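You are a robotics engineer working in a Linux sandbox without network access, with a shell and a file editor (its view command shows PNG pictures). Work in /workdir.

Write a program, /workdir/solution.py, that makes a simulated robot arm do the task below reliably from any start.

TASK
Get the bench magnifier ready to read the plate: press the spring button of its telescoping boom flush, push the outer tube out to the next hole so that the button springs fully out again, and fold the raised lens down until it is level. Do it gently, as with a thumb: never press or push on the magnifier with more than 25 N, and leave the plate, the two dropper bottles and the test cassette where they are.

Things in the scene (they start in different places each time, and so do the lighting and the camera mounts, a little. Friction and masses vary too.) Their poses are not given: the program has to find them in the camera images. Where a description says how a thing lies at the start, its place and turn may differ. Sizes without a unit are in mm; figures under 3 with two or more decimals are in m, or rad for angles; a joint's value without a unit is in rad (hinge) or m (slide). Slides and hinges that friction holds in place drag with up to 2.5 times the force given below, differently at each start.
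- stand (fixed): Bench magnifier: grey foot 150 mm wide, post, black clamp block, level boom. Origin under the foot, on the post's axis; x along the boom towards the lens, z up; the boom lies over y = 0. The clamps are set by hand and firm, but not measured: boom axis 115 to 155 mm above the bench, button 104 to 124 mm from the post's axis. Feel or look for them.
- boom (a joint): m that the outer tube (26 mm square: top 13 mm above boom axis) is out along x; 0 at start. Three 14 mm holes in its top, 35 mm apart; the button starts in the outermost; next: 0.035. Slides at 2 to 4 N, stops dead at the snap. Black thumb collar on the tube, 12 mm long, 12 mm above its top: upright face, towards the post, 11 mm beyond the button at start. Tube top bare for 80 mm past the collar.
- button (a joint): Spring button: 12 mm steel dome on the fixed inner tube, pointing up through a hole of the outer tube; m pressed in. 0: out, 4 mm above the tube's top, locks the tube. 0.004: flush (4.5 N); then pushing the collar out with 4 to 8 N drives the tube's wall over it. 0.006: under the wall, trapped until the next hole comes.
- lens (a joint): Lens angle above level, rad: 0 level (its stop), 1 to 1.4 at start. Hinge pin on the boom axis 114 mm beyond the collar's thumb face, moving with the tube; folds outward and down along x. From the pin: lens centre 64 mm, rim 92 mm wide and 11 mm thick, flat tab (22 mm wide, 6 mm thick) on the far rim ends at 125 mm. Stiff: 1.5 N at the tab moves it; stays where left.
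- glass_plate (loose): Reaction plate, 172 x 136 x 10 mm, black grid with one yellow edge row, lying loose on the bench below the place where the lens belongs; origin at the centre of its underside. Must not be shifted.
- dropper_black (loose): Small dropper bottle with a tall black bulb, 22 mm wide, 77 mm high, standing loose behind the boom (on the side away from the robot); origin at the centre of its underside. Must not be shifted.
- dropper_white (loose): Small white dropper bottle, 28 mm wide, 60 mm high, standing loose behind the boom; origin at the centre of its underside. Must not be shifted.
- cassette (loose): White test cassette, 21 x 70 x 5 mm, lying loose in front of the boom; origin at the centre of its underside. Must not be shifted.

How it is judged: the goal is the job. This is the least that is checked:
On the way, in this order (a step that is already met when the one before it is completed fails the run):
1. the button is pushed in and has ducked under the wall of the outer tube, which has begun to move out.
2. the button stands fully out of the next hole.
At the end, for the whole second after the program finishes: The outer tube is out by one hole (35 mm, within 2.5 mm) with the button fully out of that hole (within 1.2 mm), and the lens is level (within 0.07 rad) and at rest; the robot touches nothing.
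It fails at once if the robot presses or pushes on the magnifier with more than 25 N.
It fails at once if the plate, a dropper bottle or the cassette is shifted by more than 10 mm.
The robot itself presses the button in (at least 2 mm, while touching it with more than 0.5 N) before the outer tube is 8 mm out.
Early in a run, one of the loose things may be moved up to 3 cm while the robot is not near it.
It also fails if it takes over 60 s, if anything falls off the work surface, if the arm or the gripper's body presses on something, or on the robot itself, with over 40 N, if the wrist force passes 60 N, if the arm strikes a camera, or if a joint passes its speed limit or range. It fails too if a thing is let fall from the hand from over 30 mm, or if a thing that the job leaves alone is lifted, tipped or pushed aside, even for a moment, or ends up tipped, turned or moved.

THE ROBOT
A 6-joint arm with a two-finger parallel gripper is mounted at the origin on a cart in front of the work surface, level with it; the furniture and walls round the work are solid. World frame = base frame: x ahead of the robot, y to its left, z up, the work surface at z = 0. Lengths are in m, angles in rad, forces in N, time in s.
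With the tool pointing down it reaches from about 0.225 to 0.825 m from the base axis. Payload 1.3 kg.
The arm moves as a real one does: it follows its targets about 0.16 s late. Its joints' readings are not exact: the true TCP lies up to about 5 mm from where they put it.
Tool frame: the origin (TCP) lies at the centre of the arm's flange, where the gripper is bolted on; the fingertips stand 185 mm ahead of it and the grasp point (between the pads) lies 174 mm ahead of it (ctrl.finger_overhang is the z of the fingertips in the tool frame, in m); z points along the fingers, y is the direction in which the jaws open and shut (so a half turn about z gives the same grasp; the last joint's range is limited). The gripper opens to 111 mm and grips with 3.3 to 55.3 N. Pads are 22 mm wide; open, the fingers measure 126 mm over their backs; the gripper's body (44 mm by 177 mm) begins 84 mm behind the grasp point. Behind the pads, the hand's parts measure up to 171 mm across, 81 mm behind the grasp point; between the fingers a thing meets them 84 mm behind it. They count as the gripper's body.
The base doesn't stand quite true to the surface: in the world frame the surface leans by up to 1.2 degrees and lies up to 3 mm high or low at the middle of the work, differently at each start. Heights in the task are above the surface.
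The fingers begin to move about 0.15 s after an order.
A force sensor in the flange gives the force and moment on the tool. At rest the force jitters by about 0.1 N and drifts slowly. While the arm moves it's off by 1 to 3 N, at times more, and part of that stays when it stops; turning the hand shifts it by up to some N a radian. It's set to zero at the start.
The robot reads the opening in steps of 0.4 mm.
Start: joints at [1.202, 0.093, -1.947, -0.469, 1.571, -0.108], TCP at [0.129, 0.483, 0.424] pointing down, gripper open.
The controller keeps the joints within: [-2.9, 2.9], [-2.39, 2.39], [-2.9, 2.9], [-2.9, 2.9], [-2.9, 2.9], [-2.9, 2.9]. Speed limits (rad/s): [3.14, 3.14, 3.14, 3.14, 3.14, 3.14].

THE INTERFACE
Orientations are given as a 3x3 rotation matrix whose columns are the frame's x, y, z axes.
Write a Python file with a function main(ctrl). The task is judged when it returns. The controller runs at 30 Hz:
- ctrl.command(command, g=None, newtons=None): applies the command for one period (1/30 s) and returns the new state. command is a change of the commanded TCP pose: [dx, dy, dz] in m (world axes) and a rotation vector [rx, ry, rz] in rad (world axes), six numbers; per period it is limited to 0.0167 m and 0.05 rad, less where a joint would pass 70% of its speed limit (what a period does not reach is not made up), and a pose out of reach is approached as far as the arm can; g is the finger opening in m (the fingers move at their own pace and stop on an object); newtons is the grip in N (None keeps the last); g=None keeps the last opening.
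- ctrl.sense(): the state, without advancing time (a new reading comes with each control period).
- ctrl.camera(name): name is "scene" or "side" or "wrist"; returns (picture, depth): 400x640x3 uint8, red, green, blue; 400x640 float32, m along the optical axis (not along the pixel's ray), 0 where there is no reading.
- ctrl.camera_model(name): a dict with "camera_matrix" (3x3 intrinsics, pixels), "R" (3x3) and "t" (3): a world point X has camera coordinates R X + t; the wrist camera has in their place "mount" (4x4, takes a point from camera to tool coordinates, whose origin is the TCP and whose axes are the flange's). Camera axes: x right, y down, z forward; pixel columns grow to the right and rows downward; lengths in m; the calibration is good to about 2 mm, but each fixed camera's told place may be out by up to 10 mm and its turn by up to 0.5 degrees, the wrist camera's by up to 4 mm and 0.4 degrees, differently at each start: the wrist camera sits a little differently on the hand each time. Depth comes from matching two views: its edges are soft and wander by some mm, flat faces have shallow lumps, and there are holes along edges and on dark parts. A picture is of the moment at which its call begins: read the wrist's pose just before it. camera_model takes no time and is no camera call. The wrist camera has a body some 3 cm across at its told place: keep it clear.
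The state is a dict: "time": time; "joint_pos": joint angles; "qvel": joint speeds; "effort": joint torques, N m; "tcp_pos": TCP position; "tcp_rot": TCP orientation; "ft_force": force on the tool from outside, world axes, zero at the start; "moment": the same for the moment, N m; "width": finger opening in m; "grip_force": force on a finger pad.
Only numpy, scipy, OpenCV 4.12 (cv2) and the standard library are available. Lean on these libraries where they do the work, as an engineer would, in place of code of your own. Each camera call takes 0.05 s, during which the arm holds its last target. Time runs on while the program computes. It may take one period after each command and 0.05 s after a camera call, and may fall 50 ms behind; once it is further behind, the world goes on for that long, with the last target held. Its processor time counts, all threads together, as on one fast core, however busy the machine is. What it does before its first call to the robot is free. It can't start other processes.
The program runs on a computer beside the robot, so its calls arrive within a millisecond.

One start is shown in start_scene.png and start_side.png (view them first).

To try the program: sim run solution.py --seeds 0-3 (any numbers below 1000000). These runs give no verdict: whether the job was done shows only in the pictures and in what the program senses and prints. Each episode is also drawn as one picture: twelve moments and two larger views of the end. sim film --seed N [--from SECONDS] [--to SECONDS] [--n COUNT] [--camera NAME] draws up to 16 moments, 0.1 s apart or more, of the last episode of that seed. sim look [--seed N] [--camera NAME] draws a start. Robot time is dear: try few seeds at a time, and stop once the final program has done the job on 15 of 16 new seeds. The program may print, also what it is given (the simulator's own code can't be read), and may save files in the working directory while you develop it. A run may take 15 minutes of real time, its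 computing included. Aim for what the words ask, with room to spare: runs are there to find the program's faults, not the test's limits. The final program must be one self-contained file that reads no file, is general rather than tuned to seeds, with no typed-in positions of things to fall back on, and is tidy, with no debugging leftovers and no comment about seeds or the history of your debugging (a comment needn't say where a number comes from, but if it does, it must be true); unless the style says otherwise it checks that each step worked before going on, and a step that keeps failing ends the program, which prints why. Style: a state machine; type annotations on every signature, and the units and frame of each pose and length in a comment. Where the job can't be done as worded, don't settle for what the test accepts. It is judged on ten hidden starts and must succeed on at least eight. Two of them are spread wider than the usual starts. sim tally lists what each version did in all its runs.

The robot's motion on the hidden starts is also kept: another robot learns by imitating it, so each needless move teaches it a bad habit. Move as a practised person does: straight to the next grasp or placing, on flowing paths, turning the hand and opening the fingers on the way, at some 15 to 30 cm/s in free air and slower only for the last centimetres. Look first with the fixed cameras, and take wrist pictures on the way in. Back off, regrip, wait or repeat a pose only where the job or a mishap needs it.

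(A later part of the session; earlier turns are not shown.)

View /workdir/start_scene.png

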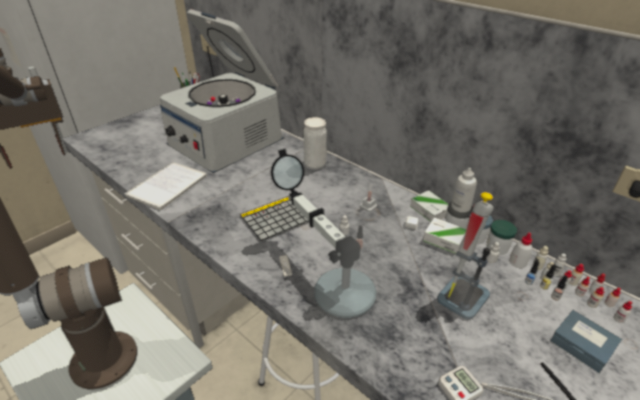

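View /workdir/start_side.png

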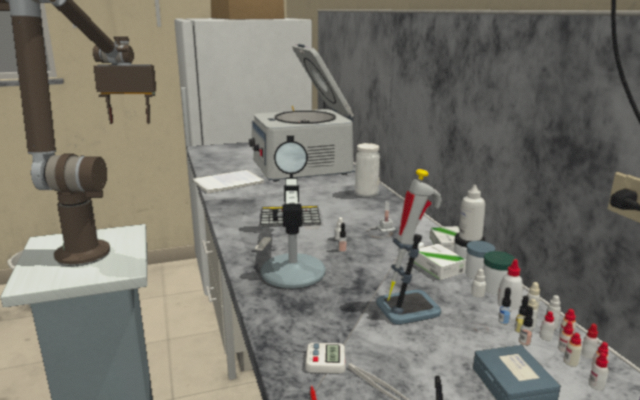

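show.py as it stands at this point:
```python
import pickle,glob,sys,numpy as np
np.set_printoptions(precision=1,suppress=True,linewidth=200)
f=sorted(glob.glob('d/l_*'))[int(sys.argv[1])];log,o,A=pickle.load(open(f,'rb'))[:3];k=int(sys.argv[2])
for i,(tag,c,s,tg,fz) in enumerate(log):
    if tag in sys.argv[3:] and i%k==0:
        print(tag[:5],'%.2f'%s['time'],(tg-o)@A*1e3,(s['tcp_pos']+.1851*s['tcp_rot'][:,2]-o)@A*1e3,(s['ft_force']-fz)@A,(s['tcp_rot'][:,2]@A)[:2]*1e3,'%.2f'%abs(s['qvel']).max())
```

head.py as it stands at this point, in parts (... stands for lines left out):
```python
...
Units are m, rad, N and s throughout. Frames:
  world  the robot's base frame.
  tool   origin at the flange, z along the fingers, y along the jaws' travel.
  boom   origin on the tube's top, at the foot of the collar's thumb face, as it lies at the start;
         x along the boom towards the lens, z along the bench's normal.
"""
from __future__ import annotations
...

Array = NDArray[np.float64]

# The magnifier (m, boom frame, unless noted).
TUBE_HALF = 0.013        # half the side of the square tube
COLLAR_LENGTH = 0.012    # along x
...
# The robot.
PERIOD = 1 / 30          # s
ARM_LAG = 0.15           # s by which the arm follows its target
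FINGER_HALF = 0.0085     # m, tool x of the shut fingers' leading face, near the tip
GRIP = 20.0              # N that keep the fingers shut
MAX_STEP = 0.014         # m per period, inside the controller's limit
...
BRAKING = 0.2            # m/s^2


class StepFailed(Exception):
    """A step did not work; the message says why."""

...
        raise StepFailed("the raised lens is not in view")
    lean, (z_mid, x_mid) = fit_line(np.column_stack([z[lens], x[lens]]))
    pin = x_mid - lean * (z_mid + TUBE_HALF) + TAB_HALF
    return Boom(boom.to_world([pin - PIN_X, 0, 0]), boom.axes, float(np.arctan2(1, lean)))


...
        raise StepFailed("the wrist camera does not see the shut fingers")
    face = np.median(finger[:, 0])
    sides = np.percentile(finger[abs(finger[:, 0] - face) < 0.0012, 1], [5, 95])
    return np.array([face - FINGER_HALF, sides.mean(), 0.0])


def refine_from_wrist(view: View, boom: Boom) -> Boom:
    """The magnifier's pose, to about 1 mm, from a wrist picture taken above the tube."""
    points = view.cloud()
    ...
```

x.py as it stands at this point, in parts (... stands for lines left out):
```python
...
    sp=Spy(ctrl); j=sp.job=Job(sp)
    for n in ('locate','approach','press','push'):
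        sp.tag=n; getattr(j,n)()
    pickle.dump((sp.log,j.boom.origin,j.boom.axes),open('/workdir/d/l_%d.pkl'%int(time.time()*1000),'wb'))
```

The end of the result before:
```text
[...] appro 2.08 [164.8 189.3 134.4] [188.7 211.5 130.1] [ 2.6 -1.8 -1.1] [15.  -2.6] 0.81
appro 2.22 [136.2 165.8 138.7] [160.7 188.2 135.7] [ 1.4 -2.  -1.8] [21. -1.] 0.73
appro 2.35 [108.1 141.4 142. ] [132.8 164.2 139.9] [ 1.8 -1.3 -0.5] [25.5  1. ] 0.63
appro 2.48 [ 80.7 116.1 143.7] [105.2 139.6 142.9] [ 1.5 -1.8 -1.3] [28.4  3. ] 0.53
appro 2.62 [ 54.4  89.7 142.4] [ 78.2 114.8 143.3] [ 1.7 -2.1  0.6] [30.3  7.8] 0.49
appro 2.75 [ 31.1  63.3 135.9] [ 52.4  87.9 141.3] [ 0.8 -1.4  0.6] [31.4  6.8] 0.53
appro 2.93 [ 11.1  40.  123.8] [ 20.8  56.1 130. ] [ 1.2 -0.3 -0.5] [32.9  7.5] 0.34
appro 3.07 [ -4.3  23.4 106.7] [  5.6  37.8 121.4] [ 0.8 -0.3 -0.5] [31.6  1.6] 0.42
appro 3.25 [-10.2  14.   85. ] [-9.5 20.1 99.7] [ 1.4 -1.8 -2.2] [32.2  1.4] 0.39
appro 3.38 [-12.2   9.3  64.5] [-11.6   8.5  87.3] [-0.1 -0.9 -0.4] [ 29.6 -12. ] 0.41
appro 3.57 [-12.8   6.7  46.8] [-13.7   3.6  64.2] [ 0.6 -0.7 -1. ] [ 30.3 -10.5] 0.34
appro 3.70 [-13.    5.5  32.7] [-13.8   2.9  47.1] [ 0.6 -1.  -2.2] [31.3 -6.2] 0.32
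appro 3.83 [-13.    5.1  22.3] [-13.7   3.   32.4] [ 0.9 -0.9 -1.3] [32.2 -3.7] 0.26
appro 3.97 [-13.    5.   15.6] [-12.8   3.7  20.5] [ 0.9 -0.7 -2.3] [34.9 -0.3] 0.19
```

```bash
cd /workdir; cat > fit.py <<'E'
import pickle,glob,numpy as np
from scipy.optimize import least_squares
from scipy.signal import lfilter
np.set_printoptions(precision=1,suppress=True,linewidth=200)
log=[l for l in pickle.load(open(sorted(glob.glob('d/l_*'))[-1],'rb'))[0] if l[0] in('approach','press')]
t=np.array([l[2]['time'] for l in log]);C=np.cumsum([l[1][:3] for l in log],0)+[.1289,.4831,.4236];P=np.array([l[2]['tcp_pos'] for l in log])
T=np.arange(0,t[-1]+.01,.001);Z=C[np.clip(np.searchsorted(t-1/30,T)-1,0,None)]
def mod(p):
    a=np.exp(-.001/p[1]);Y=lfilter([1-a],[1,-a],Z-Z[0],axis=0)+Z[0]
    return np.column_stack([np.interp(t-p[0],T,y) for y in Y.T])
m=(t>.8)&(t<4.5)
r=least_squares(lambda p:(mod(p)-P)[m].ravel()*1e3,[.08,.06],x_scale=.01,diff_step=.02);print(r.x*1e3)
for i in range(0,len(t),3):print('%.2f'%t[i],(P-mod(r.x))[i]*1e3,(C[i]-log[i][3])*1e3)
E
python3 fit.py
```

```text
[77.9 90.8]
0.22 [ -0.2   1.2 -11.1] [  3.    3.1 195.2]
0.32 [ 0.   1.4 -9.7] [  4.    1.2 195.7]
0.42 [ 0.5  1.6 -8.7] [  4.7  -0.6 196. ]
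0.52 [ 0.6  1.2 -4.3] [  5.3  -2.3 195.4]
0.62 [ 0.8  0.4 -1.9] [  5.9  -4.  194. ]
0.72 [ 1.1  0.  -0.8] [  5.9  -4.4 192. ]
0.82 [ 1.4 -0.2 -0.5] [  5.6  -4.5 190.2]
0.92 [ 1.6 -0.5 -0.1] [  5.4  -4.9 188.8]
1.02 [ 1.7 -0.7  0.1] [  5.4  -5.5 187.8]
1.12 [ 1.7 -0.8  0.2] [  5.4  -6.2 187.1]
1.22 [ 1.6 -0.9  0.3] [  5.4  -6.9 186.7]
1.32 [ 1.5 -0.9  0.4] [  5.5  -7.6 186.4]
1.42 [ 1.5 -0.9  0.5] [  5.6  -8.2 186.2]
1.52 [ 1.4 -0.9  0.5] [  5.8  -8.9 186.1]
1.62 [ 1.1 -1.  -0.3] [  5.9  -9.5 186. ]
1.72 [ 0.2 -1.3 -3.6] [  6.2 -10.1 186.4]
1.82 [-0.1 -1.5 -4.9] [  6.7 -10.5 187.5]
1.92 [-1.4 -1.9 -3.3] [  7.3 -10.8 188.6]
2.02 [-2.  -1.7 -2.1] [  8.1 -11.  188.9]
2.12 [-2.4 -1.4 -1.9] [  8.9 -11.3 188.8]
2.22 [-2.5 -1.2 -1.8] [  9.6 -11.5 188.5]
2.32 [-2.6 -0.9 -1.7] [ 10.3 -11.8 188.1]
2.42 [-2.7 -0.7 -1.5] [ 10.8 -11.9 187.5]
2.52 [-2.8 -0.6 -1.6] [ 11.3 -11.9 186.8]
2.62 [-3.  -0.5 -2. ] [ 11.7 -11.8 185.9]
2.72 [-3.  -0.4 -1.8] [ 11.4 -11.1 184.9]
2.82 [-3.  -0.7 -1.5] [ 10.8 -10.  183.5]
2.97 [-3.7 -5.8 -2.8] [ 10.  -10.  183.2]
3.07 [-3.6 -3.3 -1.2] [  9.4  -7.1 181.8]
3.22 [-4.1 -5.7 -2.9] [  8.5  -5.3 181.9]
3.32 [-2.3 -3.7  1.6] [  8.1  -4.3 181.5]
3.47 [-1.4 -3.4  2.9] [  7.3  -3.6 181.1]
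3.57 [-1.2 -3.8  3.1] [  6.4  -3.3 180.2]
3.67 [-1.2 -3.8  2.8] [  5.5  -2.9 179.8]
3.77 [-1.2 -4.   2.6] [  4.8  -2.6 179.9]
3.87 [-1.  -4.2  2. ] [  4.3  -2.3 180.3]
3.97 [-0.9 -4.1  1. ] [  3.9  -2.  181. ]
4.07 [-0.7 -3.3  0.4] [  3.6  -1.9 181.6]
4.17 [-0.4 -1.9  0.3] [  3.3  -2.1 182. ]
4.27 [-0.1 -0.9  0.3] [  3.1  -2.6 182.5]
4.37 [-0.  -0.3  0.2] [  2.9  -3.1 182.9]
4.47 [0.1 0.1 0.1] [  2.9  -3.1 182.9]
4.57 [0.1 0.2 0. ] [  2.9  -3.1 182.9]
4.67 [0.2 0.3 0.8] [  2.9  -3.1 183.1]
4.77 [0.2 0.3 1. ] [  2.9  -3.1 183.2]
4.87 [0.2 0.3 1.1] [  2.9  -3.1 183.3]
4.97 [0.2 0.4 1.5] [  2.9  -3.1 183.4]
```

```bash
cd /workdir; python3 - <<'E'
s=open('head.py').read()
a=s.index('# The magnifier (m, boom frame');b=s.index('class StepFailed')
s=s[:a]+'''# The magnifier.
TUBE_HALF = 0.013        # m, half the side of the square tube
COLLAR_LENGTH = 0.012    # m along boom x
COLLAR_HEIGHT = 0.012    # m above the tube's top
HOLE_PITCH = 0.035       # m along boom x
PIN = np.array([0.114, 0.0, -TUBE_HALF])  # m, boom: the lens's hinge pin
TAB_RADIUS = 0.115       # m from the pin to where the tab is pushed
TAB_HALF = 0.003         # m, half the tab's thickness
RIM_HALF = 0.0055        # m, half the rim's thickness

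# The robot.
PERIOD = 1 / 30          # s
ARM_LAG = 0.16           # s by which the arm follows its target
FINGER_FACE = 0.0085     # m, tool x of the shut fingers' leading face
FINGER_EDGE = 0.007      # m, tool x at which their tip bears on things
GRIP = 20.0              # N that keep the fingers shut
MAX_STEP = 0.014         # m per period, inside the controller's limit
MAX_TURN = 0.04          # rad per period, inside the controller's limit

# The moves. The shut fingers have a groove between them, so the thumb comes down a little to one
# side, with one solid fingertip on the button. It leans forward by as much as the wrist will
# yield when it pushes, so that it lies flat while the tube's wall rides over the button.
HOVER = np.array([-0.012, 0.005, 0.014])  # m, boom: the tip just before the press
LEAN = 0.03              # rad
CLEAR_HEIGHT = 0.14      # m, boom z at which the tip clears the raised lens
FREE_SPEED = 0.28        # m/s
FOLD_SPEED = 0.10        # m/s
PUSH_SPEED = 0.03        # m/s
PRESS_SPEED = 0.02       # m/s
SEAT_SPEED = 0.012       # m/s
ACCELERATION = 0.6       # m/s^2
BRAKING = 0.2            # m/s^2
PRESS_FORCE = 6.5        # N that hold the button flush
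REST_FORCE = 3.0         # N on the tube's top once the button is under its wall
STOP_FORCE = 4.0         # N of rise, without travel, that mark a hard stop
PUSH_LIMIT = 17.0        # N along the boom at which a push is given up
BUMP_FORCE = 13.0        # N that mark a collision on a path
ATTEMPTS = 3             # tries of any one step


'''+s[b:]
s=s.replace('FINGER_HALF','FINGER_FACE').replace('pin - PIN_X','pin - PIN[0]')
s=s.replace('''foot of the collar's thumb face, as it lies at the start;
         x along''','''foot of the collar's thumb face (it moves out with the
         tube); x along''')
open('solution.py','w').write(s+'''

def lens_angle_from_wrist(view: View, boom: Boom) -> float:
    """The angle above level (rad) of a folded lens, from a wrist picture taken above its tab."""
    x, y, z = (boom.to_boom(view.cloud(2)) - PIN).T
    lens = (x > 0.05) & (x < 0.11) & (abs(y) < 0.04) & (abs(z) < 0.035)
    if lens.sum() < 100:
        raise StepFailed("the lens is not where a level lens would be")
    return float(np.median(np.arctan2(z[lens] - TAB_HALF, x[lens])))


# -------------------------------------------------------------------------------------- motion

def clip_length(vector: Array, limit: float) -> Array:
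    """The vector, shortened if it is longer than limit (same unit)."""
    return vector * min(1.0, limit / max(np.linalg.norm(vector), 1e-12))


def blend(first: Rotation, second: Rotation, share: float) -> Rotation:
    """The orientation that lies share (0 to 1) of the way from first to second."""
    return Rotation.from_rotvec(share * (second * first.inv()).as_rotvec()) * first


def ease(share: float) -> float:
    """Rise smoothly from 0 to 1 as share does."""
    share = min(share, 1.0)
    return share * share * (3 - 2 * share)


def bezier(*controls: Any) -> Array:
    """Points along the Bezier curve of the control points (m, any one frame)."""
    return BPoly(np.array(controls)[:, None], [0, 1])(np.linspace(0, 1, 200))


def paced(path: Array, start_speed: float, top_speed: float, end_speed: float) -> Array:
    """One point per period along a path (m, any frame), changing speed (m/s) gently."""
    lengths = np.append(0, np.cumsum(np.linalg.norm(np.diff(path, axis=0), axis=1)))
    done, speed = [0.0], start_speed
    while done[-1] < lengths[-1]:
        braking = np.sqrt(end_speed ** 2 + 2 * BRAKING * (lengths[-1] - done[-1]))
        speed = min(top_speed, speed + ACCELERATION * PERIOD, braking)
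        done.append(done[-1] + speed * PERIOD)
    return np.column_stack([np.interp(done[1:], lengths, column) for column in path.T])


class Thumb:
    """The shut fingers, steered by the middle of their tip."""

    def __init__(self, ctrl: Any) -> None:
        self.ctrl = ctrl
        self.state = ctrl.sense()
        self.reach = np.array([0.0, 0.0, ctrl.finger_overhang])  # m, tool: flange to tip
        # The pose last asked for (world). The hand may sag at first, but is aimed straight down.
        down = np.array([0.0, 0.0, -1.0])
        self.turn = Rotation.from_matrix(boom_axes(self.state["tcp_rot"][:, 0], down))
        self.target = self.state["tcp_pos"] + self.turn.apply(self.reach)   # m, world
        self.heights = [(self.state["time"], self.target[2])]               # s, m (world z)
        self.readings = [self.state["ft_force"]]                            # N, world
        self.force_zero = np.zeros(3)                                       # N, world

    def tip(self) -> Array:
        """Where the tip is (m, world)."""
        return self.state["tcp_pos"] + self.state["tcp_rot"] @ self.reach

    def force(self) -> Array:
        """Force on the tool since the last tare (N, world), averaged over two readings."""
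        return np.mean(self.readings[-2:], axis=0) - self.force_zero

    def tare(self) -> None:
        """Take the last few force readings as zero."""
        self.force_zero = np.mean(self.readings[-6:], axis=0)

    def step(self, target: Array, turn: Rotation, trim_height: bool = False) -> None:
        """Ask for a tip place (m, world) and an orientation (world) for one period.

        trim_height, for free air only, slowly takes out any standing error in height.
        """
        shift = clip_length(target - self.target, MAX_STEP)
        spin = clip_length((turn * self.turn.inv()).as_rotvec(), MAX_TURN)
        turn = Rotation.from_rotvec(spin) * self.turn
        flange_shift = shift - turn.apply(self.reach) + self.turn.apply(self.reach)
        if trim_height:
            due = np.interp(self.state["time"] - ARM_LAG, *zip(*self.heights[-12:]))
            flange_shift[2] += 1.5 * PERIOD * (due - self.tip()[2])
        self.state = self.ctrl.command(np.append(flange_shift, spin), g=0.0, newtons=GRIP)
        self.target, self.turn = self.target + shift, turn
        self.heights.append((self.state["time"], self.target[2]))
        self.readings.append(self.state["ft_force"])

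    def look(self, name: str) -> View:
        """Take a picture. The wrist camera's place is corrected by the fingers that it sees."""
        model, state = self.ctrl.camera_model(name), self.ctrl.sense()
        picture, depth = self.ctrl.camera(name)
        intrinsics = model["camera_matrix"]
        if "mount" not in model:
            return View(picture, depth, intrinsics, model["R"].T, -model["R"].T @ model["t"])
        axes, origin = model["mount"][:3, :3], model["mount"][:3, 3]  # tool frame, m
        in_tool = View(picture, depth, intrinsics, axes, origin).cloud()
        origin = origin - mount_error(in_tool, self.reach[2])
        return View(picture, depth, intrinsics, state["tcp_rot"] @ axes,
                    state["tcp_pos"] + state["tcp_rot"] @ origin)


# ------------------------------------------------------------------------------------- the job

class State(Enum):
    LOCATE = auto()
    APPROACH = auto()
    PRESS = auto()
    PUSH = auto()
    RELEASE = auto()
    FOLD = auto()
    WITHDRAW = auto()
    BACK_OFF = auto()
    DONE = auto()


class Job:
    """The state machine. Each state's method returns the next state or raises StepFailed."""

    boom: Boom  # the latest estimate
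    home: Boom  # the estimate before the tube was first touched

    def __init__(self, ctrl: Any) -> None:
        self.thumb = Thumb(ctrl)
        self.touched = False
        self.extended = False
        self.felt_top = 0.0  # m, boom z at which the tube's top was felt

    def run(self) -> None:
        """Work through the states, backing off and trying again after a failed one."""
        steps: dict[State, Callable[[], State]] = {
            State.LOCATE: self.locate, State.APPROACH: self.approach, State.PRESS: self.press,
            State.PUSH: self.push, State.RELEASE: self.release, State.FOLD: self.fold,
            State.WITHDRAW: self.withdraw, State.BACK_OFF: self.back_off}
        failures = dict.fromkeys(State, 0)
        state = State.LOCATE
        while state is not State.DONE:
            try:
                state = steps[state]()
            except StepFailed as reason:
                failures[state] += 1
                print(f"{state.name} failed: {reason}")
                if failures[state] == ATTEMPTS:
                    print(f"Giving up: {state.name} failed {ATTEMPTS} times.")
                    if state is not State.LOCATE:
                        self.unload()
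                    return
                if state is not State.LOCATE:
                    state = State.BACK_OFF
        print("Done: the boom is out by one hole and the lens is level.")

    def tip(self) -> Array:
        """Where the tip is (m, boom)."""
        return self.boom.to_boom(self.thumb.tip())

    def target(self) -> Array:
        """Where the tip was last asked to be (m, boom)."""
        return self.boom.to_boom(self.thumb.target)

    def force(self) -> Array:
        """Force on the tool (N, boom)."""
        return self.thumb.force() @ self.boom.axes

    def creep(self, *velocity: float) -> None:
        """Move for one period at a velocity (m/s, boom)."""
        self.thumb.step(self.thumb.target + self.boom.axes @ velocity * PERIOD, self.thumb.turn)

    def check_clear(self) -> None:
        """Fail if the hand has run into something."""
        if np.linalg.norm(self.force()) > BUMP_FORCE:
            raise StepFailed("the hand met something in its way")

    def follow(self, places: Array, guarded: bool = True) -> None:
        """Visit places (m, boom), one per period."""
        for place in places:
            self.thumb.step(self.boom.to_world(place), self.thumb.turn)
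            if guarded:
                self.check_clear()

    def unload(self) -> None:
        """Ease off the collar, so that the bent wrist cannot spring forward over it."""
        wound_up = self.target()[0] - self.tip()[0]  # m
        for _ in range(int(np.clip(wound_up + 0.002, 0.004, 0.04) / (0.07 * PERIOD))):
            self.creep(-0.07, 0.0, 0.015)

    def locate(self) -> State:
        """Find the magnifier with the fixed cameras."""
        self.boom = locate_from_afar([self.thumb.look("scene"), self.thumb.look("side")])
        return State.APPROACH

    def approach(self) -> State:
        """Swing in past the lens and down to the button, correcting by wrist pictures."""
        thumb, planned, start = self.thumb, self.boom, self.target()
        if np.linalg.norm((start - HOVER)[:2]) > 0.1:
            curve = bezier(start, [0.0, np.copysign(0.12, start[1]), 0.17], HOVER + [0, 0, 0.19], HOVER)
        else:
            curve = bezier(start, HOVER + [0, 0, 0.06], HOVER)
        places = paced(curve, 0.0, FREE_SPEED, PRESS_SPEED)
        picture_heights = [0.135, 0.10, 0.06]  # m, boom z
        headings = []                          # unit vectors, world: boom x in each good picture
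        correction = np.zeros(3)               # m, world
        first_turn, last_turn = thumb.turn, planned.hand_rotation(LEAN)
        for count, place in enumerate(places):
            correction += 0.25 * (self.boom.to_world(HOVER) - planned.to_world(HOVER) - correction)
            last_turn = blend(last_turn, self.boom.hand_rotation(LEAN), 0.2)
            turn = blend(first_turn, last_turn, ease(count / (0.62 * len(places))))
            thumb.step(planned.to_world(place) + correction, turn, trim_height=True)
            self.check_clear()
            overhead = np.linalg.norm((place - HOVER)[:2]) < 0.08
            if picture_heights and overhead and place[2] < picture_heights[0]:
                picture_heights.pop(0)
                try:
                    seen = refine_from_wrist(thumb.look("wrist"), self.boom)
                except StepFailed:
                    if picture_heights or headings:
                        continue
                    raise
                headings.append(seen.axes[:, 0])
                self.boom = replace(seen, axes=boom_axes(np.mean(headings, axis=0), seen.axes[:, 2]))
        if not self.touched:
            self.home = self.boom
        return State.PRESS

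    def press(self) -> State:
        """Press the button in until the tube's top stops the thumb."""
        self.touched = True
        for _ in range(60):
            if self.tip()[2] < 0.011:
                break
            self.creep(0.0, 2 * (HOVER[1] - self.tip()[1]), -PRESS_SPEED)
            self.check_clear()
        self.thumb.tare()
        while (lacking := PRESS_FORCE - self.force()[2]) > 0.5:  # N
            if self.target()[2] < -0.014:
                raise StepFailed("the thumb found no tube under it")
            self.creep(0.0, 0.0, -min(0.003 * (lacking + 1), PRESS_SPEED))
        if self.tip()[2] > 0.007:
            raise StepFailed("the thumb stopped well above the tube's top")
        self.felt_top = self.tip()[2]
        return State.PUSH

    def push(self) -> State:
        """Holding the button down, push the collar out until the tube stops dead."""
        record = []  # (m that the tube is out, N of push)
        for _ in range(240):
            force = self.force()
            out, thrust = self.home.to_boom(self.thumb.tip())[0] + FINGER_EDGE, -force[0]
            record.append((out, thrust))
            thrust_on_arrival = min(past for where, past in record if where > out - 0.001)
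            if out > HOLE_PITCH - 0.003 and thrust > max(thrust_on_arrival, 4.0) + STOP_FORCE:
                return State.RELEASE
            if thrust > PUSH_LIMIT:
                raise StepFailed(f"the tube is stuck {1000 * out:.0f} mm out")
            if out > HOLE_PITCH + 0.010:
                break
            excess = force[2] - (PRESS_FORCE if out < 0.009 else REST_FORCE)  # N
            speed = np.interp(thrust, [8.0, 15.0], [PUSH_SPEED, PUSH_SPEED / 3])
            self.creep(speed, 0.0, np.clip(0.0012 * excess, -0.01, 0.01))
        raise StepFailed("no snap was felt at the next hole")

    def release(self) -> State:
        """Let go of the collar, and see that it has moved by one hole."""
        self.unload()
        expected = replace(self.home, origin=self.home.to_world([HOLE_PITCH, 0, 0]))
        out = self.home.to_boom(refine_from_wrist(self.thumb.look("wrist"), expected).origin)[0]  # m
        self.boom = replace(self.home, origin=self.home.to_world([out, 0, 0]))
        if abs(out - HOLE_PITCH) > 0.003:
            raise StepFailed(f"the tube is seen {1000 * out:.1f} mm out")
        self.extended = True
        return State.FOLD

    def fold(self) -> State:
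        """Rise to the tab and carry it down along its arc until the lens meets its stop."""
        angles = np.linspace(min(self.boom.lens_angle + 0.25, 1.65), 0.09, 100)  # rad
        outward = np.column_stack([np.cos(angles), np.zeros_like(angles), np.sin(angles)])
        forward = np.cross([0, 1, 0], outward)
        # Tip places (m, boom) that keep its leading edge on the tab's upper face.
        arc = PIN + TAB_RADIUS * outward - TAB_HALF * forward + [-FINGER_EDGE, 0, self.felt_top]
        start = self.target()
        rise = bezier(start, [start[0], start[1], 0.08], arc[0] - 0.06 * forward[0], arc[0])
        self.follow(paced(rise, 0.03, FREE_SPEED, FOLD_SPEED))
        self.follow(paced(arc, FOLD_SPEED, FOLD_SPEED, SEAT_SPEED))

        level = PIN[2] + RIM_HALF + self.felt_top  # m, boom z of the tip on the level lens
        drag = self.force()[2]                     # N
        while self.force()[2] < drag + STOP_FORCE:
            if self.tip()[2] < level - 0.012 or self.target()[2] < level - 0.025:
                raise StepFailed("the lens's stop was not felt")
            self.creep(0.0, 0.0, -SEAT_SPEED)
        return State.WITHDRAW

    def withdraw(self) -> State:
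        """Lift clear of the lens, and see that it is level."""
        start = self.target()
        self.follow(paced(bezier(start, start + [0, 0, 0.08]), 0.03, FREE_SPEED, 0.0), guarded=False)
        angle = lens_angle_from_wrist(self.thumb.look("wrist"), self.boom)  # rad
        if abs(angle) > 0.06:
            raise StepFailed(f"the lens is seen {angle:.2f} rad from level")
        return State.DONE

    def back_off(self) -> State:
        """After a failed step, go up and over the button, from where either half can restart."""
        self.unload()
        start = self.target()
        above = np.array([start[0], start[1], CLEAR_HEIGHT + 0.02])  # m, boom
        curve = bezier(start, above, above, above, [HOVER[0], HOVER[1], CLEAR_HEIGHT])
        self.follow(paced(curve, 0.03, FREE_SPEED, 0.0), guarded=False)
        self.thumb.tare()
        return State.FOLD if self.extended else State.APPROACH


def main(ctrl: Any) -> None:
    Job(ctrl).run()
''')
E
cat > spy.py <<'E'

import pickle, time
_real_main = main
def main(ctrl):
    log=[];tag=[''];pics=[]
    class Spy:
        finger_overhang=ctrl.finger_overhang
        def __getattr__(s,n): return getattr(ctrl,n)
        def command(s,c,**k):
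            st=ctrl.command(c,**k); log.append((tag[0],np.array(c),st,j.thumb.target,j.thumb.force_zero)); return st
    j=Job(Spy());out=[]
    for n in 'locate approach press push release fold withdraw back_off'.split():
        def w(f=getattr(j,n),n=n):
            tag[0]=n;k=len(log)
            try: return f()
            finally:
                if len(log)>k:
                    F=np.array([(l[2]['ft_force']-l[4])@j.boom.axes for l in log[k:]])
                    print(n,'t=%.1f'%log[-1][2]['time'],'tip',(j.tip()*1e3).round(1),'F',j.force().round(1),'max %.1f'%np.linalg.norm(F,axis=1).max(),'maxx %.1f'%-F[:,0].min())
        setattr(j,n,w)
    g=globals();r0=refine_from_wrist;l0=lens_angle_from_wrist
    def r(v,b):
        pics.append((v.__dict__,b.__dict__))
        try:x=r0(v,b)
        except StepFailed as e: print('   pic',e);raise
        print('   pic',(b.to_boom(x.origin)*1e3).round(1),'%.3f'%(b.axes.T@x.axes)[1,0]);return x
    def l(v,b):
        pics.append((v.__dict__,b.__dict__));x=l0(v,b);print('   lens %.3f from %.2f'%(x,b.lens_angle),'at',b.origin.round(3),'yaw %.2f'%np.arctan2(b.axes[1,0],b.axes[0,0]));return x
    g['refine_from_wrist']=r;g['lens_angle_from_wrist']=l
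    j.run()
    pickle.dump((log,j.home.origin,j.home.axes,pics),open('/workdir/d/l_%d.pkl'%int(time.time()*1000),'wb'))
E
cat > clr.py <<'E'
from solution import *
worst=[]
for yaw in np.linspace(1.0,2.2,7):
  for px in (.42,.55,.68):
    for py in (-.28,-.15,0):
      for h in (.128,.168):
        b=Boom(np.array([px,py,h]),boom_axes(np.array([np.cos(yaw),np.sin(yaw),0]),np.array([0,0,1.])),0)
        st=b.to_boom(np.array([.129,.483,.239]))
        c=bezier(st,[0,np.copysign(.12,st[1]),.17],HOVER+[0,0,.19],HOVER);d=9
        for th in (1.,1.2,1.45):
            a=np.linspace(0,6.3,60);r=np.r_[.064+.046*np.cos(a),.125,.125];y=np.r_[.046*np.sin(a),.011,-.011]
            L=PIN+np.c_[r*np.cos(th),y,r*np.sin(th)]
            D=L[None]-c[:,None];D[...,2]=np.minimum(D[...,2],0)
            d=min(d,np.linalg.norm(D,axis=2).min())
        worst.append((round(d,3),round(yaw,1),px,py,h))
print(*sorted(worst)[:8],sep='\n')
E
python3 clr.py; cat solution.py spy.py > x.py; sim run x.py --seeds 3-4
```

```text
(np.float64(0.052), np.float64(2.2), 0.68, -0.28, 0.168)
(np.float64(0.057), np.float64(2.0), 0.42, -0.15, 0.168)
(np.float64(0.057), np.float64(2.2), 0.68, -0.28, 0.128)
(np.float64(0.058), np.float64(2.2), 0.55, -0.15, 0.168)
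(np.float64(0.059), np.float64(2.0), 0.42, -0.28, 0.168)
(np.float64(0.062), np.float64(2.0), 0.42, -0.15, 0.128)
(np.float64(0.062), np.float64(2.2), 0.55, -0.15, 0.128)
(np.float64(0.063), np.float64(2.0), 0.55, -0.28, 0.168)
seed 3: ran (14.21 s, 0.09 s of it while the program computed)
  peaks (forces smoothed over 0.04 s; joint_speed as a share of its limit): {'wrist_N': 15.26, 'joint_speed': 0.38}
  printed:
       pic [-9.3 -6.3  7. ] -0.013
       pic [ 1.   0.2 -0.2] -0.013
       pic [ 0.5 -1.1 -0.1] 0.004
    approach t=4.3 tip [-11.3   7.8  21.3] F [ 0.1  0.3 -1.2] max 3.6 maxx 1.3
    press t=5.3 tip [-11.3   5.3  -1.5] F [2.6 3.3 7.1] max 9.2 maxx 0.5
    push t=7.4 tip [29.3  8.2 -1.5] F [-9.5 -3.8  1.1] max 16.3 maxx 15.1
       pic [1.8 0.3 0.2] -0.003
    release t=7.7 tip [-7.4  8.5 -1.2] F [-8.1 -5.9 -0.7] max 13.1 maxx 12.1
    fold t=11.9 tip [223.3   1.5 -15. ] F [0.2 0.8 6.1] max 6.4 maxx 4.6
       lens 0.019 from 1.11 at [ 0.508 -0.154  0.126] yaw 1.70
    withdraw t=12.9 tip [221.4   4.6  54.2] F [-0.1 -0.1 -0.8] max 7.4 maxx 0.8
    Done: the boom is out by one hole and the lens is level.
seed 4: ran (14.02 s, 0.1 s of it while the program computed)
  peaks (forces smoothed over 0.04 s; joint_speed as a share of its limit): {'wrist_N': 11.9, 'joint_speed': 0.4}
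  printed:
       pic [ -7.3 -13.1   0.1] -0.006
       pic [ 0.5 -0.1 -0.2] -0.004
       pic [ 0.5 -0.4 -0.1] 0.000
    approach t=4.3 tip [-15.6   3.8  19.8] F [-1.2 -1.2 -1.5] max 3.6 maxx 2.7
    press t=5.2 tip [-13.2   3.1   3.6] F [1.4 3.4 6.2] max 8.0 maxx 1.2
    push t=7.0 tip [29.2  3.7  3.5] F [-8.3 -4.1  1.5] max 12.8 maxx 10.1
       pic [ 2.5 -0.4  0. ] 0.000
    release t=7.2 tip [-8.3  4.1  3.6] F [-10.3  -6.8   0.2] max 12.6 maxx 10.7
    fold t=11.7 tip [220.2  -3.  -11.3] F [0.7 1.2 5.8] max 10.1 maxx 8.1
       lens -0.000 from 1.23 at [ 0.606 -0.116  0.157] yaw 1.57
    withdraw t=12.7 tip [217.2  -1.6  58.9] F [ 0.1 -0.1  0.5] max 7.7 maxx 1.3
    Done: the boom is out by one hole and the lens is level.
seed 3 drawn, picture: /workdir/pics/film_13_3.png
seed 4 drawn, picture: /workdir/pics/film_13_4.png
2 run
```

View /workdir/pics/film_13_3.png

```bash
cd /workdir; python3 show.py -2 2 press push release fold withdraw; echo; python3 show.py -1 2 release fold | head -40
```

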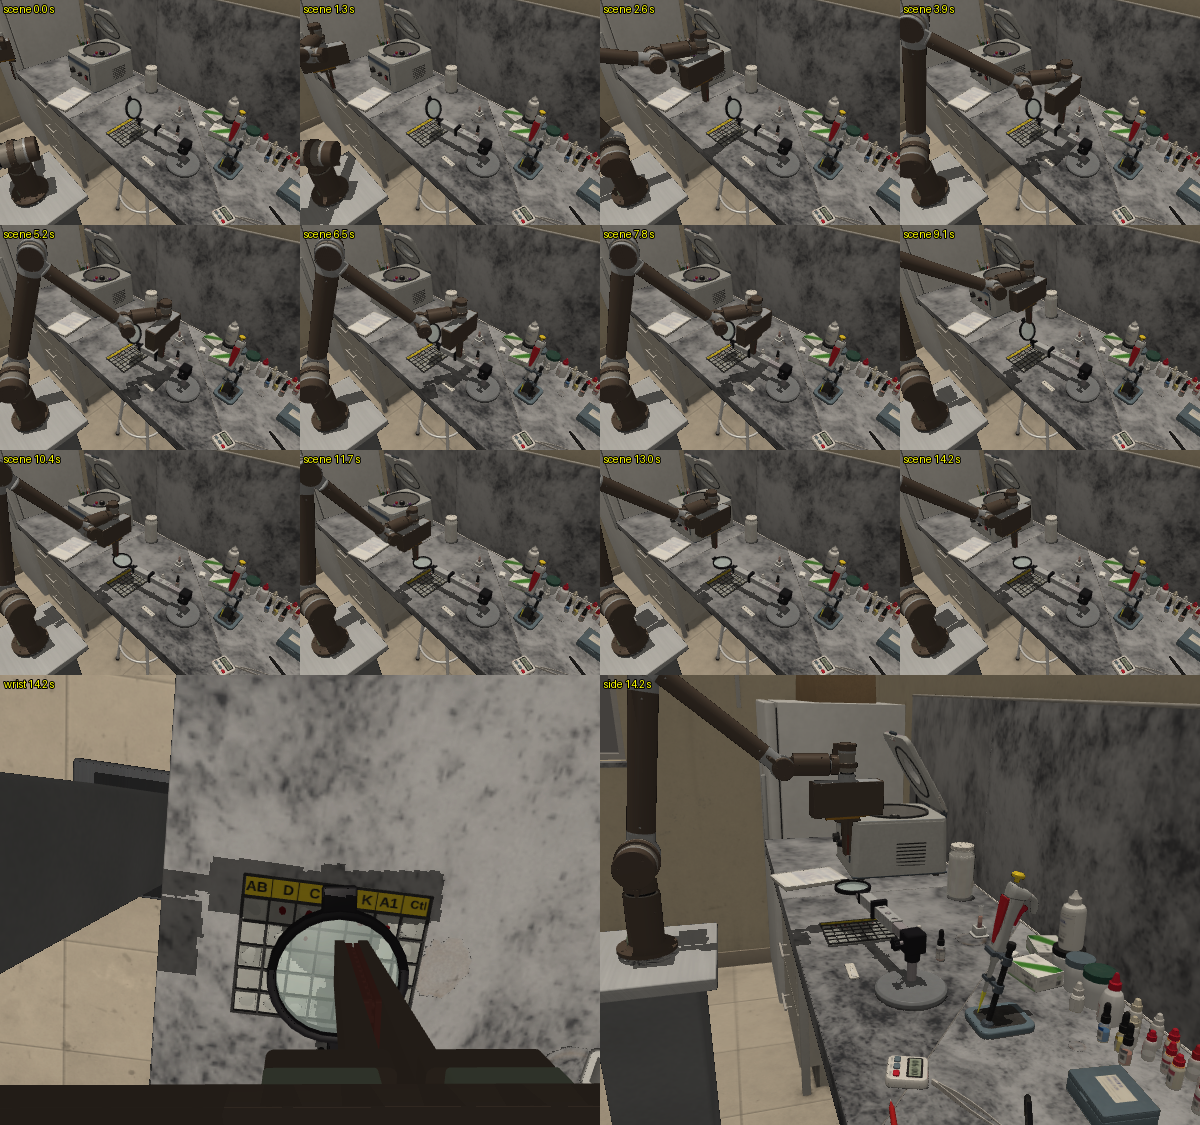

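```text
press 4.31 [-12.   5.  14.] [-10.9   7.5  19.3] [-0.1  0.8 -1.1] [27.4  0.8] 0.15
press 4.38 [-12.    4.7  12.7] [-9.9  6.8 16.2] [ 0.1  1.  -0.6] [30.1 -0.3] 0.12
press 4.44 [-12.    4.4  11.3] [-10.4   6.6  14.2] [ 0.4  1.1 -0.4] [29.9 -0.7] 0.16
press 4.51 [-12.    4.2  10. ] [-10.5   6.3  12.4] [ 0.5  1.  -0.7] [30.  -0.8] 0.07
press 4.58 [-12.    4.    8.7] [-11.    6.5  10.9] [ 0.6  1.1 -0.7] [28.4  0.6] 0.07
press 4.64 [-12.    3.9   7.3] [-11.2   6.4   9.4] [ 0.6  0.1 -0.1] [28.4  0.6] 0.06
press 4.71 [-12.    3.9   6. ] [-11.1   6.1   7.9] [ 0.3 -0.4 -0.3] [29.   0.3] 0.06
press 4.78 [-12.    3.9   4.7] [-11.2   6.2   6.5] [-0.   0.3 -0.5] [29.1  0.6] 0.06
press 4.84 [-12.    3.9   3.3] [-11.    6.    5.2] [ 0.6 -0.2 -0.2] [29.6  0.2] 0.06
press 4.91 [-12.    3.9   2. ] [-11.1   6.1   3.8] [ 0.4  0.1 -0.5] [29.4  0.3] 0.06
press 4.97 [-12.    3.9   0.7] [-11.    6.    2.5] [0.4 0.7 0.6] [29.8  0.1] 0.08
press 5.04 [-12.    3.9  -0.7] [-11.2   5.7   1.9] [0.4 0.7 1.8] [28.8 -1.4] 0.07
press 5.11 [-12.    3.9  -1.9] [-11.2   5.6   0.6] [-0.   0.7  2.6] [29.2 -1.7] 0.06
press 5.17 [-12.    3.9  -3. ] [-11.2   5.6  -0.5] [0.6 1.2 2.7] [28.9 -2. ] 0.05
press 5.24 [-12.    3.9  -3.9] [-11.2   5.4  -1.4] [2.1 2.6 6.5] [28.9 -2.6] 0.05
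push 5.31 [-12.    3.9  -4.6] [-11.2   5.3  -1.7] [3.5 4.4 9.1] [28.3 -3.8] 0.08
push 5.38 [-10.    3.9  -4.5] [-11.2   5.1  -1.7] [ 3.4  5.  10.3] [27.6 -5.2] 0.13
push 5.44 [-8.   3.9 -4.2] [-11.2   5.1  -1.8] [ 3.2  4.6 11.2] [26.9 -6.3] 0.04
push 5.51 [-6.   3.9 -3.9] [-11.2   5.2  -1.9] [ 2.2  4.  10.9] [24.4 -6.3] 0.06
push 5.58 [-4.   3.9 -3.5] [-11.2   5.2  -1.9] [ 1.   3.1 11.4] [21.9 -6.2] 0.03
push 5.64 [-2.   3.9 -3.2] [-11.2   5.3  -2. ] [ 0.8  2.1 12. ] [22.6 -7.9] 0.03
push 5.71 [-0.   3.9 -2.8] [-11.2   5.5  -1.7] [-0.2 -0.3 10.3] [22.  -9.2] 0.07
push 5.78 [ 2.   3.9 -2.4] [-11.2   5.8  -1.6] [-3.1 -2.9  7.4] [20.6 -9.6] 0.06
push 5.84 [ 4.   3.9 -2.2] [-10.6   6.2  -1.5] [-4.8 -2.4  6. ] [17.3 -7.6] 0.04
push 5.91 [ 6.   3.9 -2.2] [-9.4  6.7 -1.5] [-4.4 -1.4  5.6] [16.  -5.9] 0.05
push 5.97 [ 8.   3.9 -2.3] [-8.   7.3 -1.6] [-4.8 -2.1  6.1] [14.7 -4.3] 0.05
push 6.04 [10.   3.9 -2.3] [-7.3  7.7 -1.5] [-6.7 -2.3  4.8] [11.3 -3. ] 0.06
push 6.11 [12.   3.9 -2.4] [-6.1  7.8 -1.6] [-7.1 -2.6  5.5] [10.6 -3. ] 0.44
push 6.17 [14.   3.9 -2.5] [-4.7  7.9 -1.5] [-8.  -2.9  4.5] [ 8.7 -3. ] 0.07
push 6.24 [16.   3.9 -2.6] [-4.2  7.9 -1.4] [-9.1 -2.8  3.7] [ 4.8 -3.8] 0.09
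push 6.31 [17.9  3.9 -2.8] [-3.8  7.7 -1.2] [-9.9 -3.4  2.3] [ 0.1 -5.3] 0.42
push 6.38 [19.6  3.9 -3.1] [-3.7  7.8 -1. ] [-11.8  -4.6   0.4] [-4.3 -5.4] 0.09
push 6.44 [21.   3.9 -3.5] [-3.6  8.  -0.9] [-13.7  -5.6   0. ] [-8.  -5.1] 0.05
push 6.51 [22.1  3.9 -4. ] [-3.5  8.  -0.9] [-15.1  -6.2   0.2] [-11.1  -5.1] 0.04
push 6.58 [22.9  3.9 -4.6] [ 0.2  7.6 -1.6] [-8.4 -2.1  5.1] [-1.8 -7.8] 0.12
push 6.64 [24.   3.9 -4.9] [ 6.2  7.4 -2.4] [-2.5  0.3 10.7] [ 8.5 -6. ] 0.06
push 6.71 [26.   3.9 -4.4] [ 7.8  7.5 -2.3] [-4.6  0.3  9.6] [ 7.5 -5. ] 0.05
push 6.78 [28.   3.9 -3.8] [ 9.   7.5 -2.2] [-5.7 -0.5  8.8] [ 6.5 -4.8] 0.04
push 6.84 [30.   3.9 -3.3] [11.   7.5 -2.1] [-5.6 -0.2  7. ] [ 7.1 -4.3] 0.05
push 6.91 [32.   3.9 -2.9] [13.3  7.6 -2.1] [-5.9 -1.2  7. ] [ 8.1 -3.6] 0.05
push 6.97 [34.   3.9 -2.6] [15.5  7.6 -2. ] [-5.9 -1.3  6.1] [ 8.6 -3.1] 0.05
push 7.04 [36.   3.9 -2.3] [17.8  7.7 -2. ] [-6.7 -1.3  5.7] [ 9.5 -2.7] 0.05
push 7.11 [38.   3.9 -2.1] [20.4  7.6 -2. ] [-5.2 -1.   6. ] [10.9 -2.2] 0.06
push 7.17 [40.   3.9 -1.8] [23.1  7.7 -2. ] [-4.7 -0.7  5.6] [12.2 -1.9] 0.05
push 7.24 [42.   3.9 -1.7] [25.2  7.7 -2. ] [-5.  -1.9  5. ] [12.6 -1.5] 0.05
push 7.31 [44.   3.9 -1.5] [27.5  7.7 -2. ] [-4.9 -0.7  4.4] [13.1 -1. ] 0.05
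push 7.38 [46.   3.9 -1.3] [29.1  7.9 -1.9] [-6.8 -2.3  3.9] [11.1  0.4] 0.10
push 7.44 [48.   3.9 -1.2] [29.3  8.2 -1.5] [-10.3  -3.8   0.4] [6.4 1. ] 0.07
relea 7.51 [46.6  3.9 -0.7] [29.3  8.2 -1.2] [-12.1  -4.6  -1.4] [1.8 0.3] 0.04
relea 7.58 [42.   3.9  0.3] [29.3  8.2 -1.2] [-12.1  -4.7  -1.3] [ 2.1 -0. ] 0.01
relea 7.64 [37.3  3.9  1.3] [29.4  8.2 -1.2] [-11.4  -4.9  -1.1] [ 3.3 -0.3] 0.10
relea 7.71 [32.6  3.9  2.3] [29.3  8.5 -1.3] [-8.7 -5.9 -0.5] [11.6  1. ] 0.17
fold 7.83 [28.   3.9  3.3] [29.3  8.4 -1. ] [-3.3 -3.8  0.1] [29.7  0.4] 0.14
fold 7.89 [28.   3.9  7.3] [29.2  9.  -1.3] [-1.7 -2.3  1.4] [35.1  2.8] 0.15
fold 7.96 [28.5  3.9 14. ] [29.1 10.2 -0.7] [-1.2 -0.7 -0.5] [37.1 10.4] 0.28
fold 8.03 [29.9  3.8 23.2] [29.1 12.1  2.3] [-2.  -0.3 -2.3] [38.  17.3] 0.33
fold 8.09 [32.9  3.7 34.8] [29.2 12.2 10.3] [-2.1 -0.4 -2.5] [36.4 17. ] 0.39
fold 8.16 [38.8  3.4 48.2] [31.6 10.7 21.2] [-1.5  0.3 -1. ] [37.7 12.4] 0.49
fold 8.22 [48.1  3.  62.2] [35.4 10.3 33.4] [-1.2  0.5 -0.8] [36.6 11.7] 0.56
fold 8.29 [59.5  2.5 73.8] [42.5  9.4 46.5] [-0.3  0.3  0.7] [37.1  9.8] 0.54
fold 8.36 [71.9  2.  82.9] [51.9  8.4 59.1] [-0.6 -1.3  0.1] [36.3  8. ] 0.48
fold 8.43 [84.6  1.6 89.7] [62.8  7.7 69.8] [-2.  -0.   0.2] [35.2  7.7] 0.40
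fold 8.49 [97.2  1.2 94.7] [75.   7.1 78.2] [-1.1 -0.5 -0.5] [35.7  7.4] 0.33
fold 8.56 [109.5   0.8  98.1] [87.4  6.7 84.6] [-0.5 -1.4 -0.7] [35.6  7.6] 0.34
fold 8.62 [121.    0.6 100.1] [99.7  5.5 90. ] [-0.3 -0.3 -0.1] [34.8  6.3] 0.35
fold 8.69 [131.8   0.3 101.1] [111.7   3.7  94.8] [-0.  -0.4  0.1] [33.6  3. ] 0.35
fold 8.76 [141.8   0.2 101.3] [123.7   1.6  98.5] [-0.3 -0.6 -0.2] [32.2 -0.8] 0.36
fold 8.82 [150.8   0.1 100.8] [136.    0.8  99.7] [ 0.   0.4 -0.7] [32.3 -1.1] 0.35
fold 8.89 [158.9   0.   99.7] [148.3   0.3  99.7] [ 0.5 -1.2 -0.4] [44.1 -3.7] 0.31
fold 8.96 [165.    0.   98.6] [154.    2.4  98.6] [-0.6 -1.  -0.6] [31.6  4.2] 0.23
fold 9.03 [171.5   0.   97.2] [160.9   2.8  97.5] [ 0.  -1.2 -0.7] [30.5  4.7] 0.21
fold 9.09 [177.9   0.   95.4] [167.3   2.7  96.8] [-0.4 -0.6 -0.3] [29.2  3.3] 0.20
fold 9.16 [184.2   0.   93.2] [173.7   2.6  95.5] [-0.6 -0.4 -0.3] [29.1  2.3] 0.19
fold 9.22 [190.4   0.   90.7] [179.9   2.6  93.7] [-0.1 -0.3 -0.4] [29.1  1.8] 0.19
fold 9.29 [196.4  -0.   87.8] [186.1   2.7  91.9] [-0.4  0.2 -0.1] [28.9  0.6] 0.19
fold 9.36 [202.2   0.   84.6] [191.9   2.6  90.3] [ 0.2 -0.3 -0.3] [26.5 -1.4] 0.43
fold 9.43 [207.9   0.   81.1] [193.8   2.8  89. ] [-2.1 -0.2  0.4] [22.6 -4.9] 0.17
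fold 9.49 [213.3   0.   77.2] [196.6   2.3  87.3] [-4.6 -0.2  2.3] [18.7 -8.7] 0.26
fold 9.56 [218.5  -0.   73. ] [204.7   2.7  82.4] [-3.5 -0.1  1.5] [24.3 -6.1] 0.20
fold 9.62 [223.4   0.   68.5] [211.3   2.3  78.1] [-2.3  0.2  1.8] [25.6 -6. ] 0.22
fold 9.69 [228.1   0.   63.8] [217.5   2.3  73. ] [-3.1  0.5  2.1] [27.3 -4.3] 0.23
fold 9.76 [232.5   0.   58.8] [223.5   2.3  67.8] [-1.9  0.1  2.2] [28.4 -3.1] 0.25
fold 9.82 [236.6   0.   53.5] [228.7   2.3  62.5] [-2.4  0.1  1.4] [28.9 -2.1] 0.26
fold 9.89 [240.3  -0.   48. ] [233.5   2.3  57. ] [-2.6 -0.3  1.5] [29.3 -1.2] 0.28
fold 9.96 [243.8   0.   42.3] [237.8   2.3  51.5] [-2.4  0.4  1. ] [29.5 -0.7] 0.29
fold 10.03 [246.9  -0.   36.4] [241.6   2.4  45.7] [-1.1  0.2  0.8] [29.7 -0.4] 0.30
fold 10.09 [249.7   0.   30.4] [245.1   2.3  39.9] [-1.8 -0.2  1.1] [29.9 -0.3] 0.31
fold 10.16 [252.1   0.   24.1] [248.2   2.3  34. ] [-2.3 -0.1  1.2] [30.  -0.2] 0.32
fold 10.22 [254.1   0.   17.9] [251.    2.2  28. ] [-2.3 -0.1  1.9] [30.5 -0.6] 0.33
fold 10.29 [255.6   0.   12.4] [253.5   2.3  21.9] [-2.6  0.1  2.4] [30.9 -0.4] 0.31
fold 10.36 [256.6  -0.    7.7] [255.4   2.3  16.1] [-2.1  0.6  1.4] [31.1 -0.2] 0.29
fold 10.43 [257.3   0.    4. ] [256.8   2.3  11. ] [-1.7  1.3  1.4] [31.4 -0.2] 0.25
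fold 10.49 [257.7   0.    1.1] [257.8   2.3   6.7] [-1.3  1.   2.5] [31.8 -0.2] 0.21
fold 10.56 [258.    0.   -0.8] [258.5   2.4   3.2] [-0.7 -0.1  1.7] [32.  -0.1] 0.16
fold 10.62 [258.    0.   -1.5] [258.9   2.4   0.7] [-1.6  0.   0.9] [32.3 -0. ] 0.11
fold 10.69 [258.    0.   -2.3] [259.1   2.4  -0.8] [-1.3  0.   1.6] [32.6 -0.5] 0.07
fold 10.76 [258.    0.   -3.1] [259.3   2.4  -1.9] [-0.9 -0.   1.4] [32.8 -0.6] 0.06
fold 10.82 [258.    0.   -3.9] [259.4   2.4  -2.8] [-0.4  0.4  2.2] [32.9 -0.7] 0.05
fold 10.89 [258.    0.   -4.7] [259.5   2.3  -3.6] [-0.4  0.1  2. ] [33.1 -0.8] 0.04
fold 10.96 [258.    0.   -5.5] [259.5   2.3  -4.5] [0.1 0.3 2.2] [33.2 -0.7] 0.05
fold 11.03 [258.    0.   -6.3] [259.6   2.3  -5.3] [-0.3  0.   2.1] [33.6 -0.8] 0.04
fold 11.09 [258.    0.   -7.1] [259.7   2.4  -6.2] [-0.2  0.1  1.7] [34.  -0.7] 0.04
fold 11.16 [258.    0.   -7.9] [259.8   2.4  -7. ] [-0.1  0.   1.9] [34.3 -0.7] 0.04
fold 11.22 [258.    0.   -8.7] [259.8   2.4  -7.8] [-0.1  0.3  2.4] [34.6 -0.7] 0.04
fold 11.29 [258.    0.   -9.5] [259.9   2.3  -8.6] [-0.1  0.5  1.7] [34.9 -0.7] 0.04
fold 11.36 [258.    0.  -10.3] [260.    2.4  -9.4] [0.1 0.2 2. ] [35.1 -0.6] 0.04
fold 11.43 [258.    0.  -11.1] [260.    2.4 -10.2] [-0.1  0.3  1.8] [35.3 -0.6] 0.04
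fold 11.49 [258.    0.  -11.9] [260.1   2.4 -11. ] [0.1 0.6 1.7] [35.5 -0.7] 0.04
fold 11.56 [258.    0.  -12.7] [260.1   2.3 -11.7] [0.1 0.4 2.4] [34.3 -0.9] 0.05
fold 11.62 [258.    0.  -13.5] [260.1   2.1 -12.2] [0.3 0.5 3.1] [32.4 -1.7] 0.05
fold 11.69 [258.    0.  -14.3] [260.1   2.  -12.9] [0.2 0.7 3.8] [31.8 -2. ] 0.04
fold 11.76 [258.    0.  -15.1] [260.1   1.8 -13.4] [-0.1  0.9  4.4] [31.6 -2.7] 0.04
fold 11.82 [258.    0.  -15.9] [260.1   1.7 -14.1] [-0.2  1.1  5.1] [31.1 -3.2] 0.05
fold 11.89 [258.    0.  -16.7] [260.1   1.5 -14.7] [0.  0.8 5.8] [30.6 -3.7] 0.05
withd 11.96 [258.    0.  -17.5] [260.1   1.3 -15.3] [0.4 0.9 6.4] [30.6 -4.3] 0.05
withd 12.03 [258.    0.  -13.5] [260.1   1.4 -15.6] [-0.   1.5  6.7] [30.6 -4.2] 0.01
withd 12.09 [258.    0.   -6.9] [260.1   1.7 -15.6] [-0.1 -0.4  6.7] [30.5 -2.2] 0.16
withd 12.16 [258.    0.    2.5] [260.1   4.1 -14.2] [-0.5 -1.8  3.9] [31.8  5.6] 0.31
withd 12.22 [258.    0.   12.6] [260.    5.6  -9.1] [-0.5 -0.7  0.8] [31.8 12. ] 0.52
withd 12.29 [258.    0.   21.7] [258.8   9.2  -4.3] [ 0.3  0.5 -1. ] [25.5 23.9] 0.47
withd 12.36 [258.   0.  30.] [257.7   8.8   4.6] [-0.2 -0.4 -0.9] [21.9 23. ] 0.44
withd 12.43 [258.    0.   37.4] [257.6   8.2  13.4] [-0.3 -0.5 -1.1] [21.4 21.7] 0.43
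withd 12.49 [258.    0.   43.8] [257.5   8.2  21.1] [ 0.  -0.8 -0.7] [20.9 22. ] 0.39
withd 12.56 [258.    0.   49.4] [257.5   8.1  28.1] [-0.3 -1.3 -0.5] [20.9 22.1] 0.34
withd 12.62 [258.   0.  54.] [257.4   8.   34.2] [-0.8 -0.1 -0.8] [20.9 21.9] 0.30
withd 12.69 [258.    0.   57.6] [257.7   7.8  39.9] [ 0.3  0.3 -0.3] [22.1 21.4] 0.26
withd 12.76 [258.    0.   60.3] [258.2   6.4  46.4] [-0.4 -0.2 -0.7] [24.2 16.2] 0.20
withd 12.82 [258.   0.  62.] [258.2   5.   52. ] [-0.2 -0.2 -0.8] [25.5 11. ] 0.16

relea 7.12 [40.9  6.1  6.3] [29.2  3.9  3.5] [-10.6  -5.7  -0. ] [10.3  2.7] 0.10
relea 7.18 [36.3  6.1  7.3] [29.3  3.9  3.6] [-10.4  -6.4   0.2] [11.1  2.7] 0.13
relea 7.25 [31.6  6.1  8.3] [29.2  4.1  3.6] [-9.9 -6.9  0.2] [11.8  3.3] 0.08
fold 7.37 [29.3  6.1 10.5] [29.2  4.3  3.7] [-6.3 -7.5  0.4] [21.9  3.6] 0.10
fold 7.43 [29.5  6.  15.8] [29.2  5.1  3.8] [-5.6 -5.8 -0.3] [25.2  8.2] 0.20
fold 7.50 [30.2  6.  23.7] [29.2  7.2  4.6] [-6.3 -4.4 -2.8] [25.8 16.5] 0.25
fold 7.57 [32.2  5.8 34.2] [29.2  9.7  7.2] [-7.  -3.3 -5.2] [26.1 26.1] 0.34
fold 7.63 [36.4  5.4 46.9] [29.2 11.9 12.6] [-6.3 -1.2 -6.9] [27.  34.6] 0.43
fold 7.70 [43.8  4.8 61. ] [38.  10.2 23.2] [ 0.1 -0.9 -1. ] [56.7 27.3] 0.44
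fold 7.77 [53.7  4.  73.5] [45.2  7.2 39.3] [-2.9 -0.2  1.2] [42.7 22.1] 0.48
fold 7.83 [64.9  3.2 83.5] [56.1  5.2 53. ] [ 0.2 -0.9 -0.3] [49.4 17.4] 0.47
fold 7.90 [76.8  2.5 91.2] [64.   5.  63.9] [-0.4 -0.2  0.4] [41.4 19.6] 0.39
fold 7.97 [88.8  1.8 96.8] [74.1  4.2 73.1] [ 0.4 -0.2  0. ] [43.8 18.7] 0.31
fold 8.03 [100.5   1.2 100.8] [83.9  3.7 80.5] [ 0.6 -0.3  0.4] [43.  18.7] 0.26
fold 8.10 [111.7   0.8 103.5] [94.5  2.4 87.7] [-1.7  0.5 -0.9] [39.4 15.7] 0.29
fold 8.17 [122.1   0.5 105.1] [105.7   0.9  94.2] [-2.   0.   0.3] [36.9 10.9] 0.28
fold 8.23 [131.7   0.2 105.9] [116.6  -0.2  98.8] [-0.5 -0.8  1. ] [35.   7.4] 0.27
fold 8.30 [140.5   0.1 106. ] [127.   -0.8 101.5] [ 0.7 -0.   1. ] [33.5  5.6] 0.26
fold 8.37 [148.3   0.  105.7] [137.1  -1.2 103.1] [ 0.3  0.7 -0. ] [32.6  4.3] 0.24
fold 8.43 [152.   -0.  105.4] [146.6  -1.4 103.8] [0.3 1.  0. ] [32.9  3.6] 0.20
fold 8.50 [158.6  -0.  104.8] [153.6  -1.6 104.3] [-0.   0.8 -0. ] [39.9  2.4] 0.44
fold 8.57 [165.2  -0.  103.8] [155.   -1.3 104.2] [-0.2  1.1 -0.7] [30.5  3.7] 0.20
fold 8.63 [171.7  -0.  102.4] [158.3  -1.7 104.4] [-1.1  0.5 -0.5] [30.5  2.2] 0.17
fold 8.70 [178.2  -0.  100.6] [161.7  -2.8 105.3] [-0.2  0.3  0. ] [30.  -2.8] 0.16
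fold 8.77 [184.5  -0.   98.5] [167.7  -3.8 106. ] [ 0.3 -0.8  0.4] [29.  -7.6] 0.20
fold 8.83 [190.7  -0.   96. ] [175.8  -3.8 105.4] [ 0.3  0.1 -0. ] [ 28.2 -10. ] 0.19
fold 8.90 [196.7  -0.   93.2] [182.6  -3.1 103.5] [ 0.7 -0.8  0. ] [ 26.7 -10.3] 0.15
fold 8.97 [202.5  -0.   90. ] [187.2  -3.3 101.4] [-1.8 -1.6  0.6] [ 24.9 -12. ] 0.15
fold 9.03 [208.2  -0.   86.4] [194.7  -3.1  97.8] [-1.3 -0.5  1.2] [ 27.9 -11. ] 0.18
fold 9.10 [213.6  -0.   82.6] [202.   -3.   93.4] [-0.9 -0.9  2.8] [30.  -9.1] 0.15
fold 9.17 [218.8  -0.   78.4] [208.1  -2.7  88.5] [-1.1  0.6  3. ] [30.3 -6.6] 0.15
fold 9.23 [223.8  -0.   74. ] [214.1  -2.4  83.5] [-1.3 -0.9  1.7] [30.8 -4.5] 0.17
fold 9.30 [228.5  -0.   69.2] [219.5  -2.2  78.3] [-0.3 -0.6  1.7] [31.  -2.7] 0.18
fold 9.37 [232.9  -0.   64.2] [224.6  -2.2  73.3] [-0.2 -0.4  2. ] [31.  -1.8] 0.19
fold 9.43 [237.  -0.  59.] [229.3  -2.1  68. ] [0.3 0.3 1.5] [31.2 -0.9] 0.20
fold 9.50 [240.8  -0.   53.5] [233.9  -2.   62.7] [-0.5 -0.   1.2] [33.  -0.4] 0.21
fold 9.57 [244.3  -0.   47.8] [238.2  -2.   57.2] [-1.   0.   2.2] [34.6 -0.1] 0.22
fold 9.63 [247.5  -0.   42. ] [242.1  -2.   51.6] [ 0.  -1.2  1.8] [35.8  0.2] 0.23
fold 9.70 [250.2  -0.   35.9] [245.6  -1.9  45.8] [-0.7  0.1  1.6] [36.9  0.4] 0.24
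fold 9.77 [252.7  -0.   29.7] [248.7  -1.9  39.8] [-0.1 -0.1  1.9] [37.7  0.7] 0.24
```

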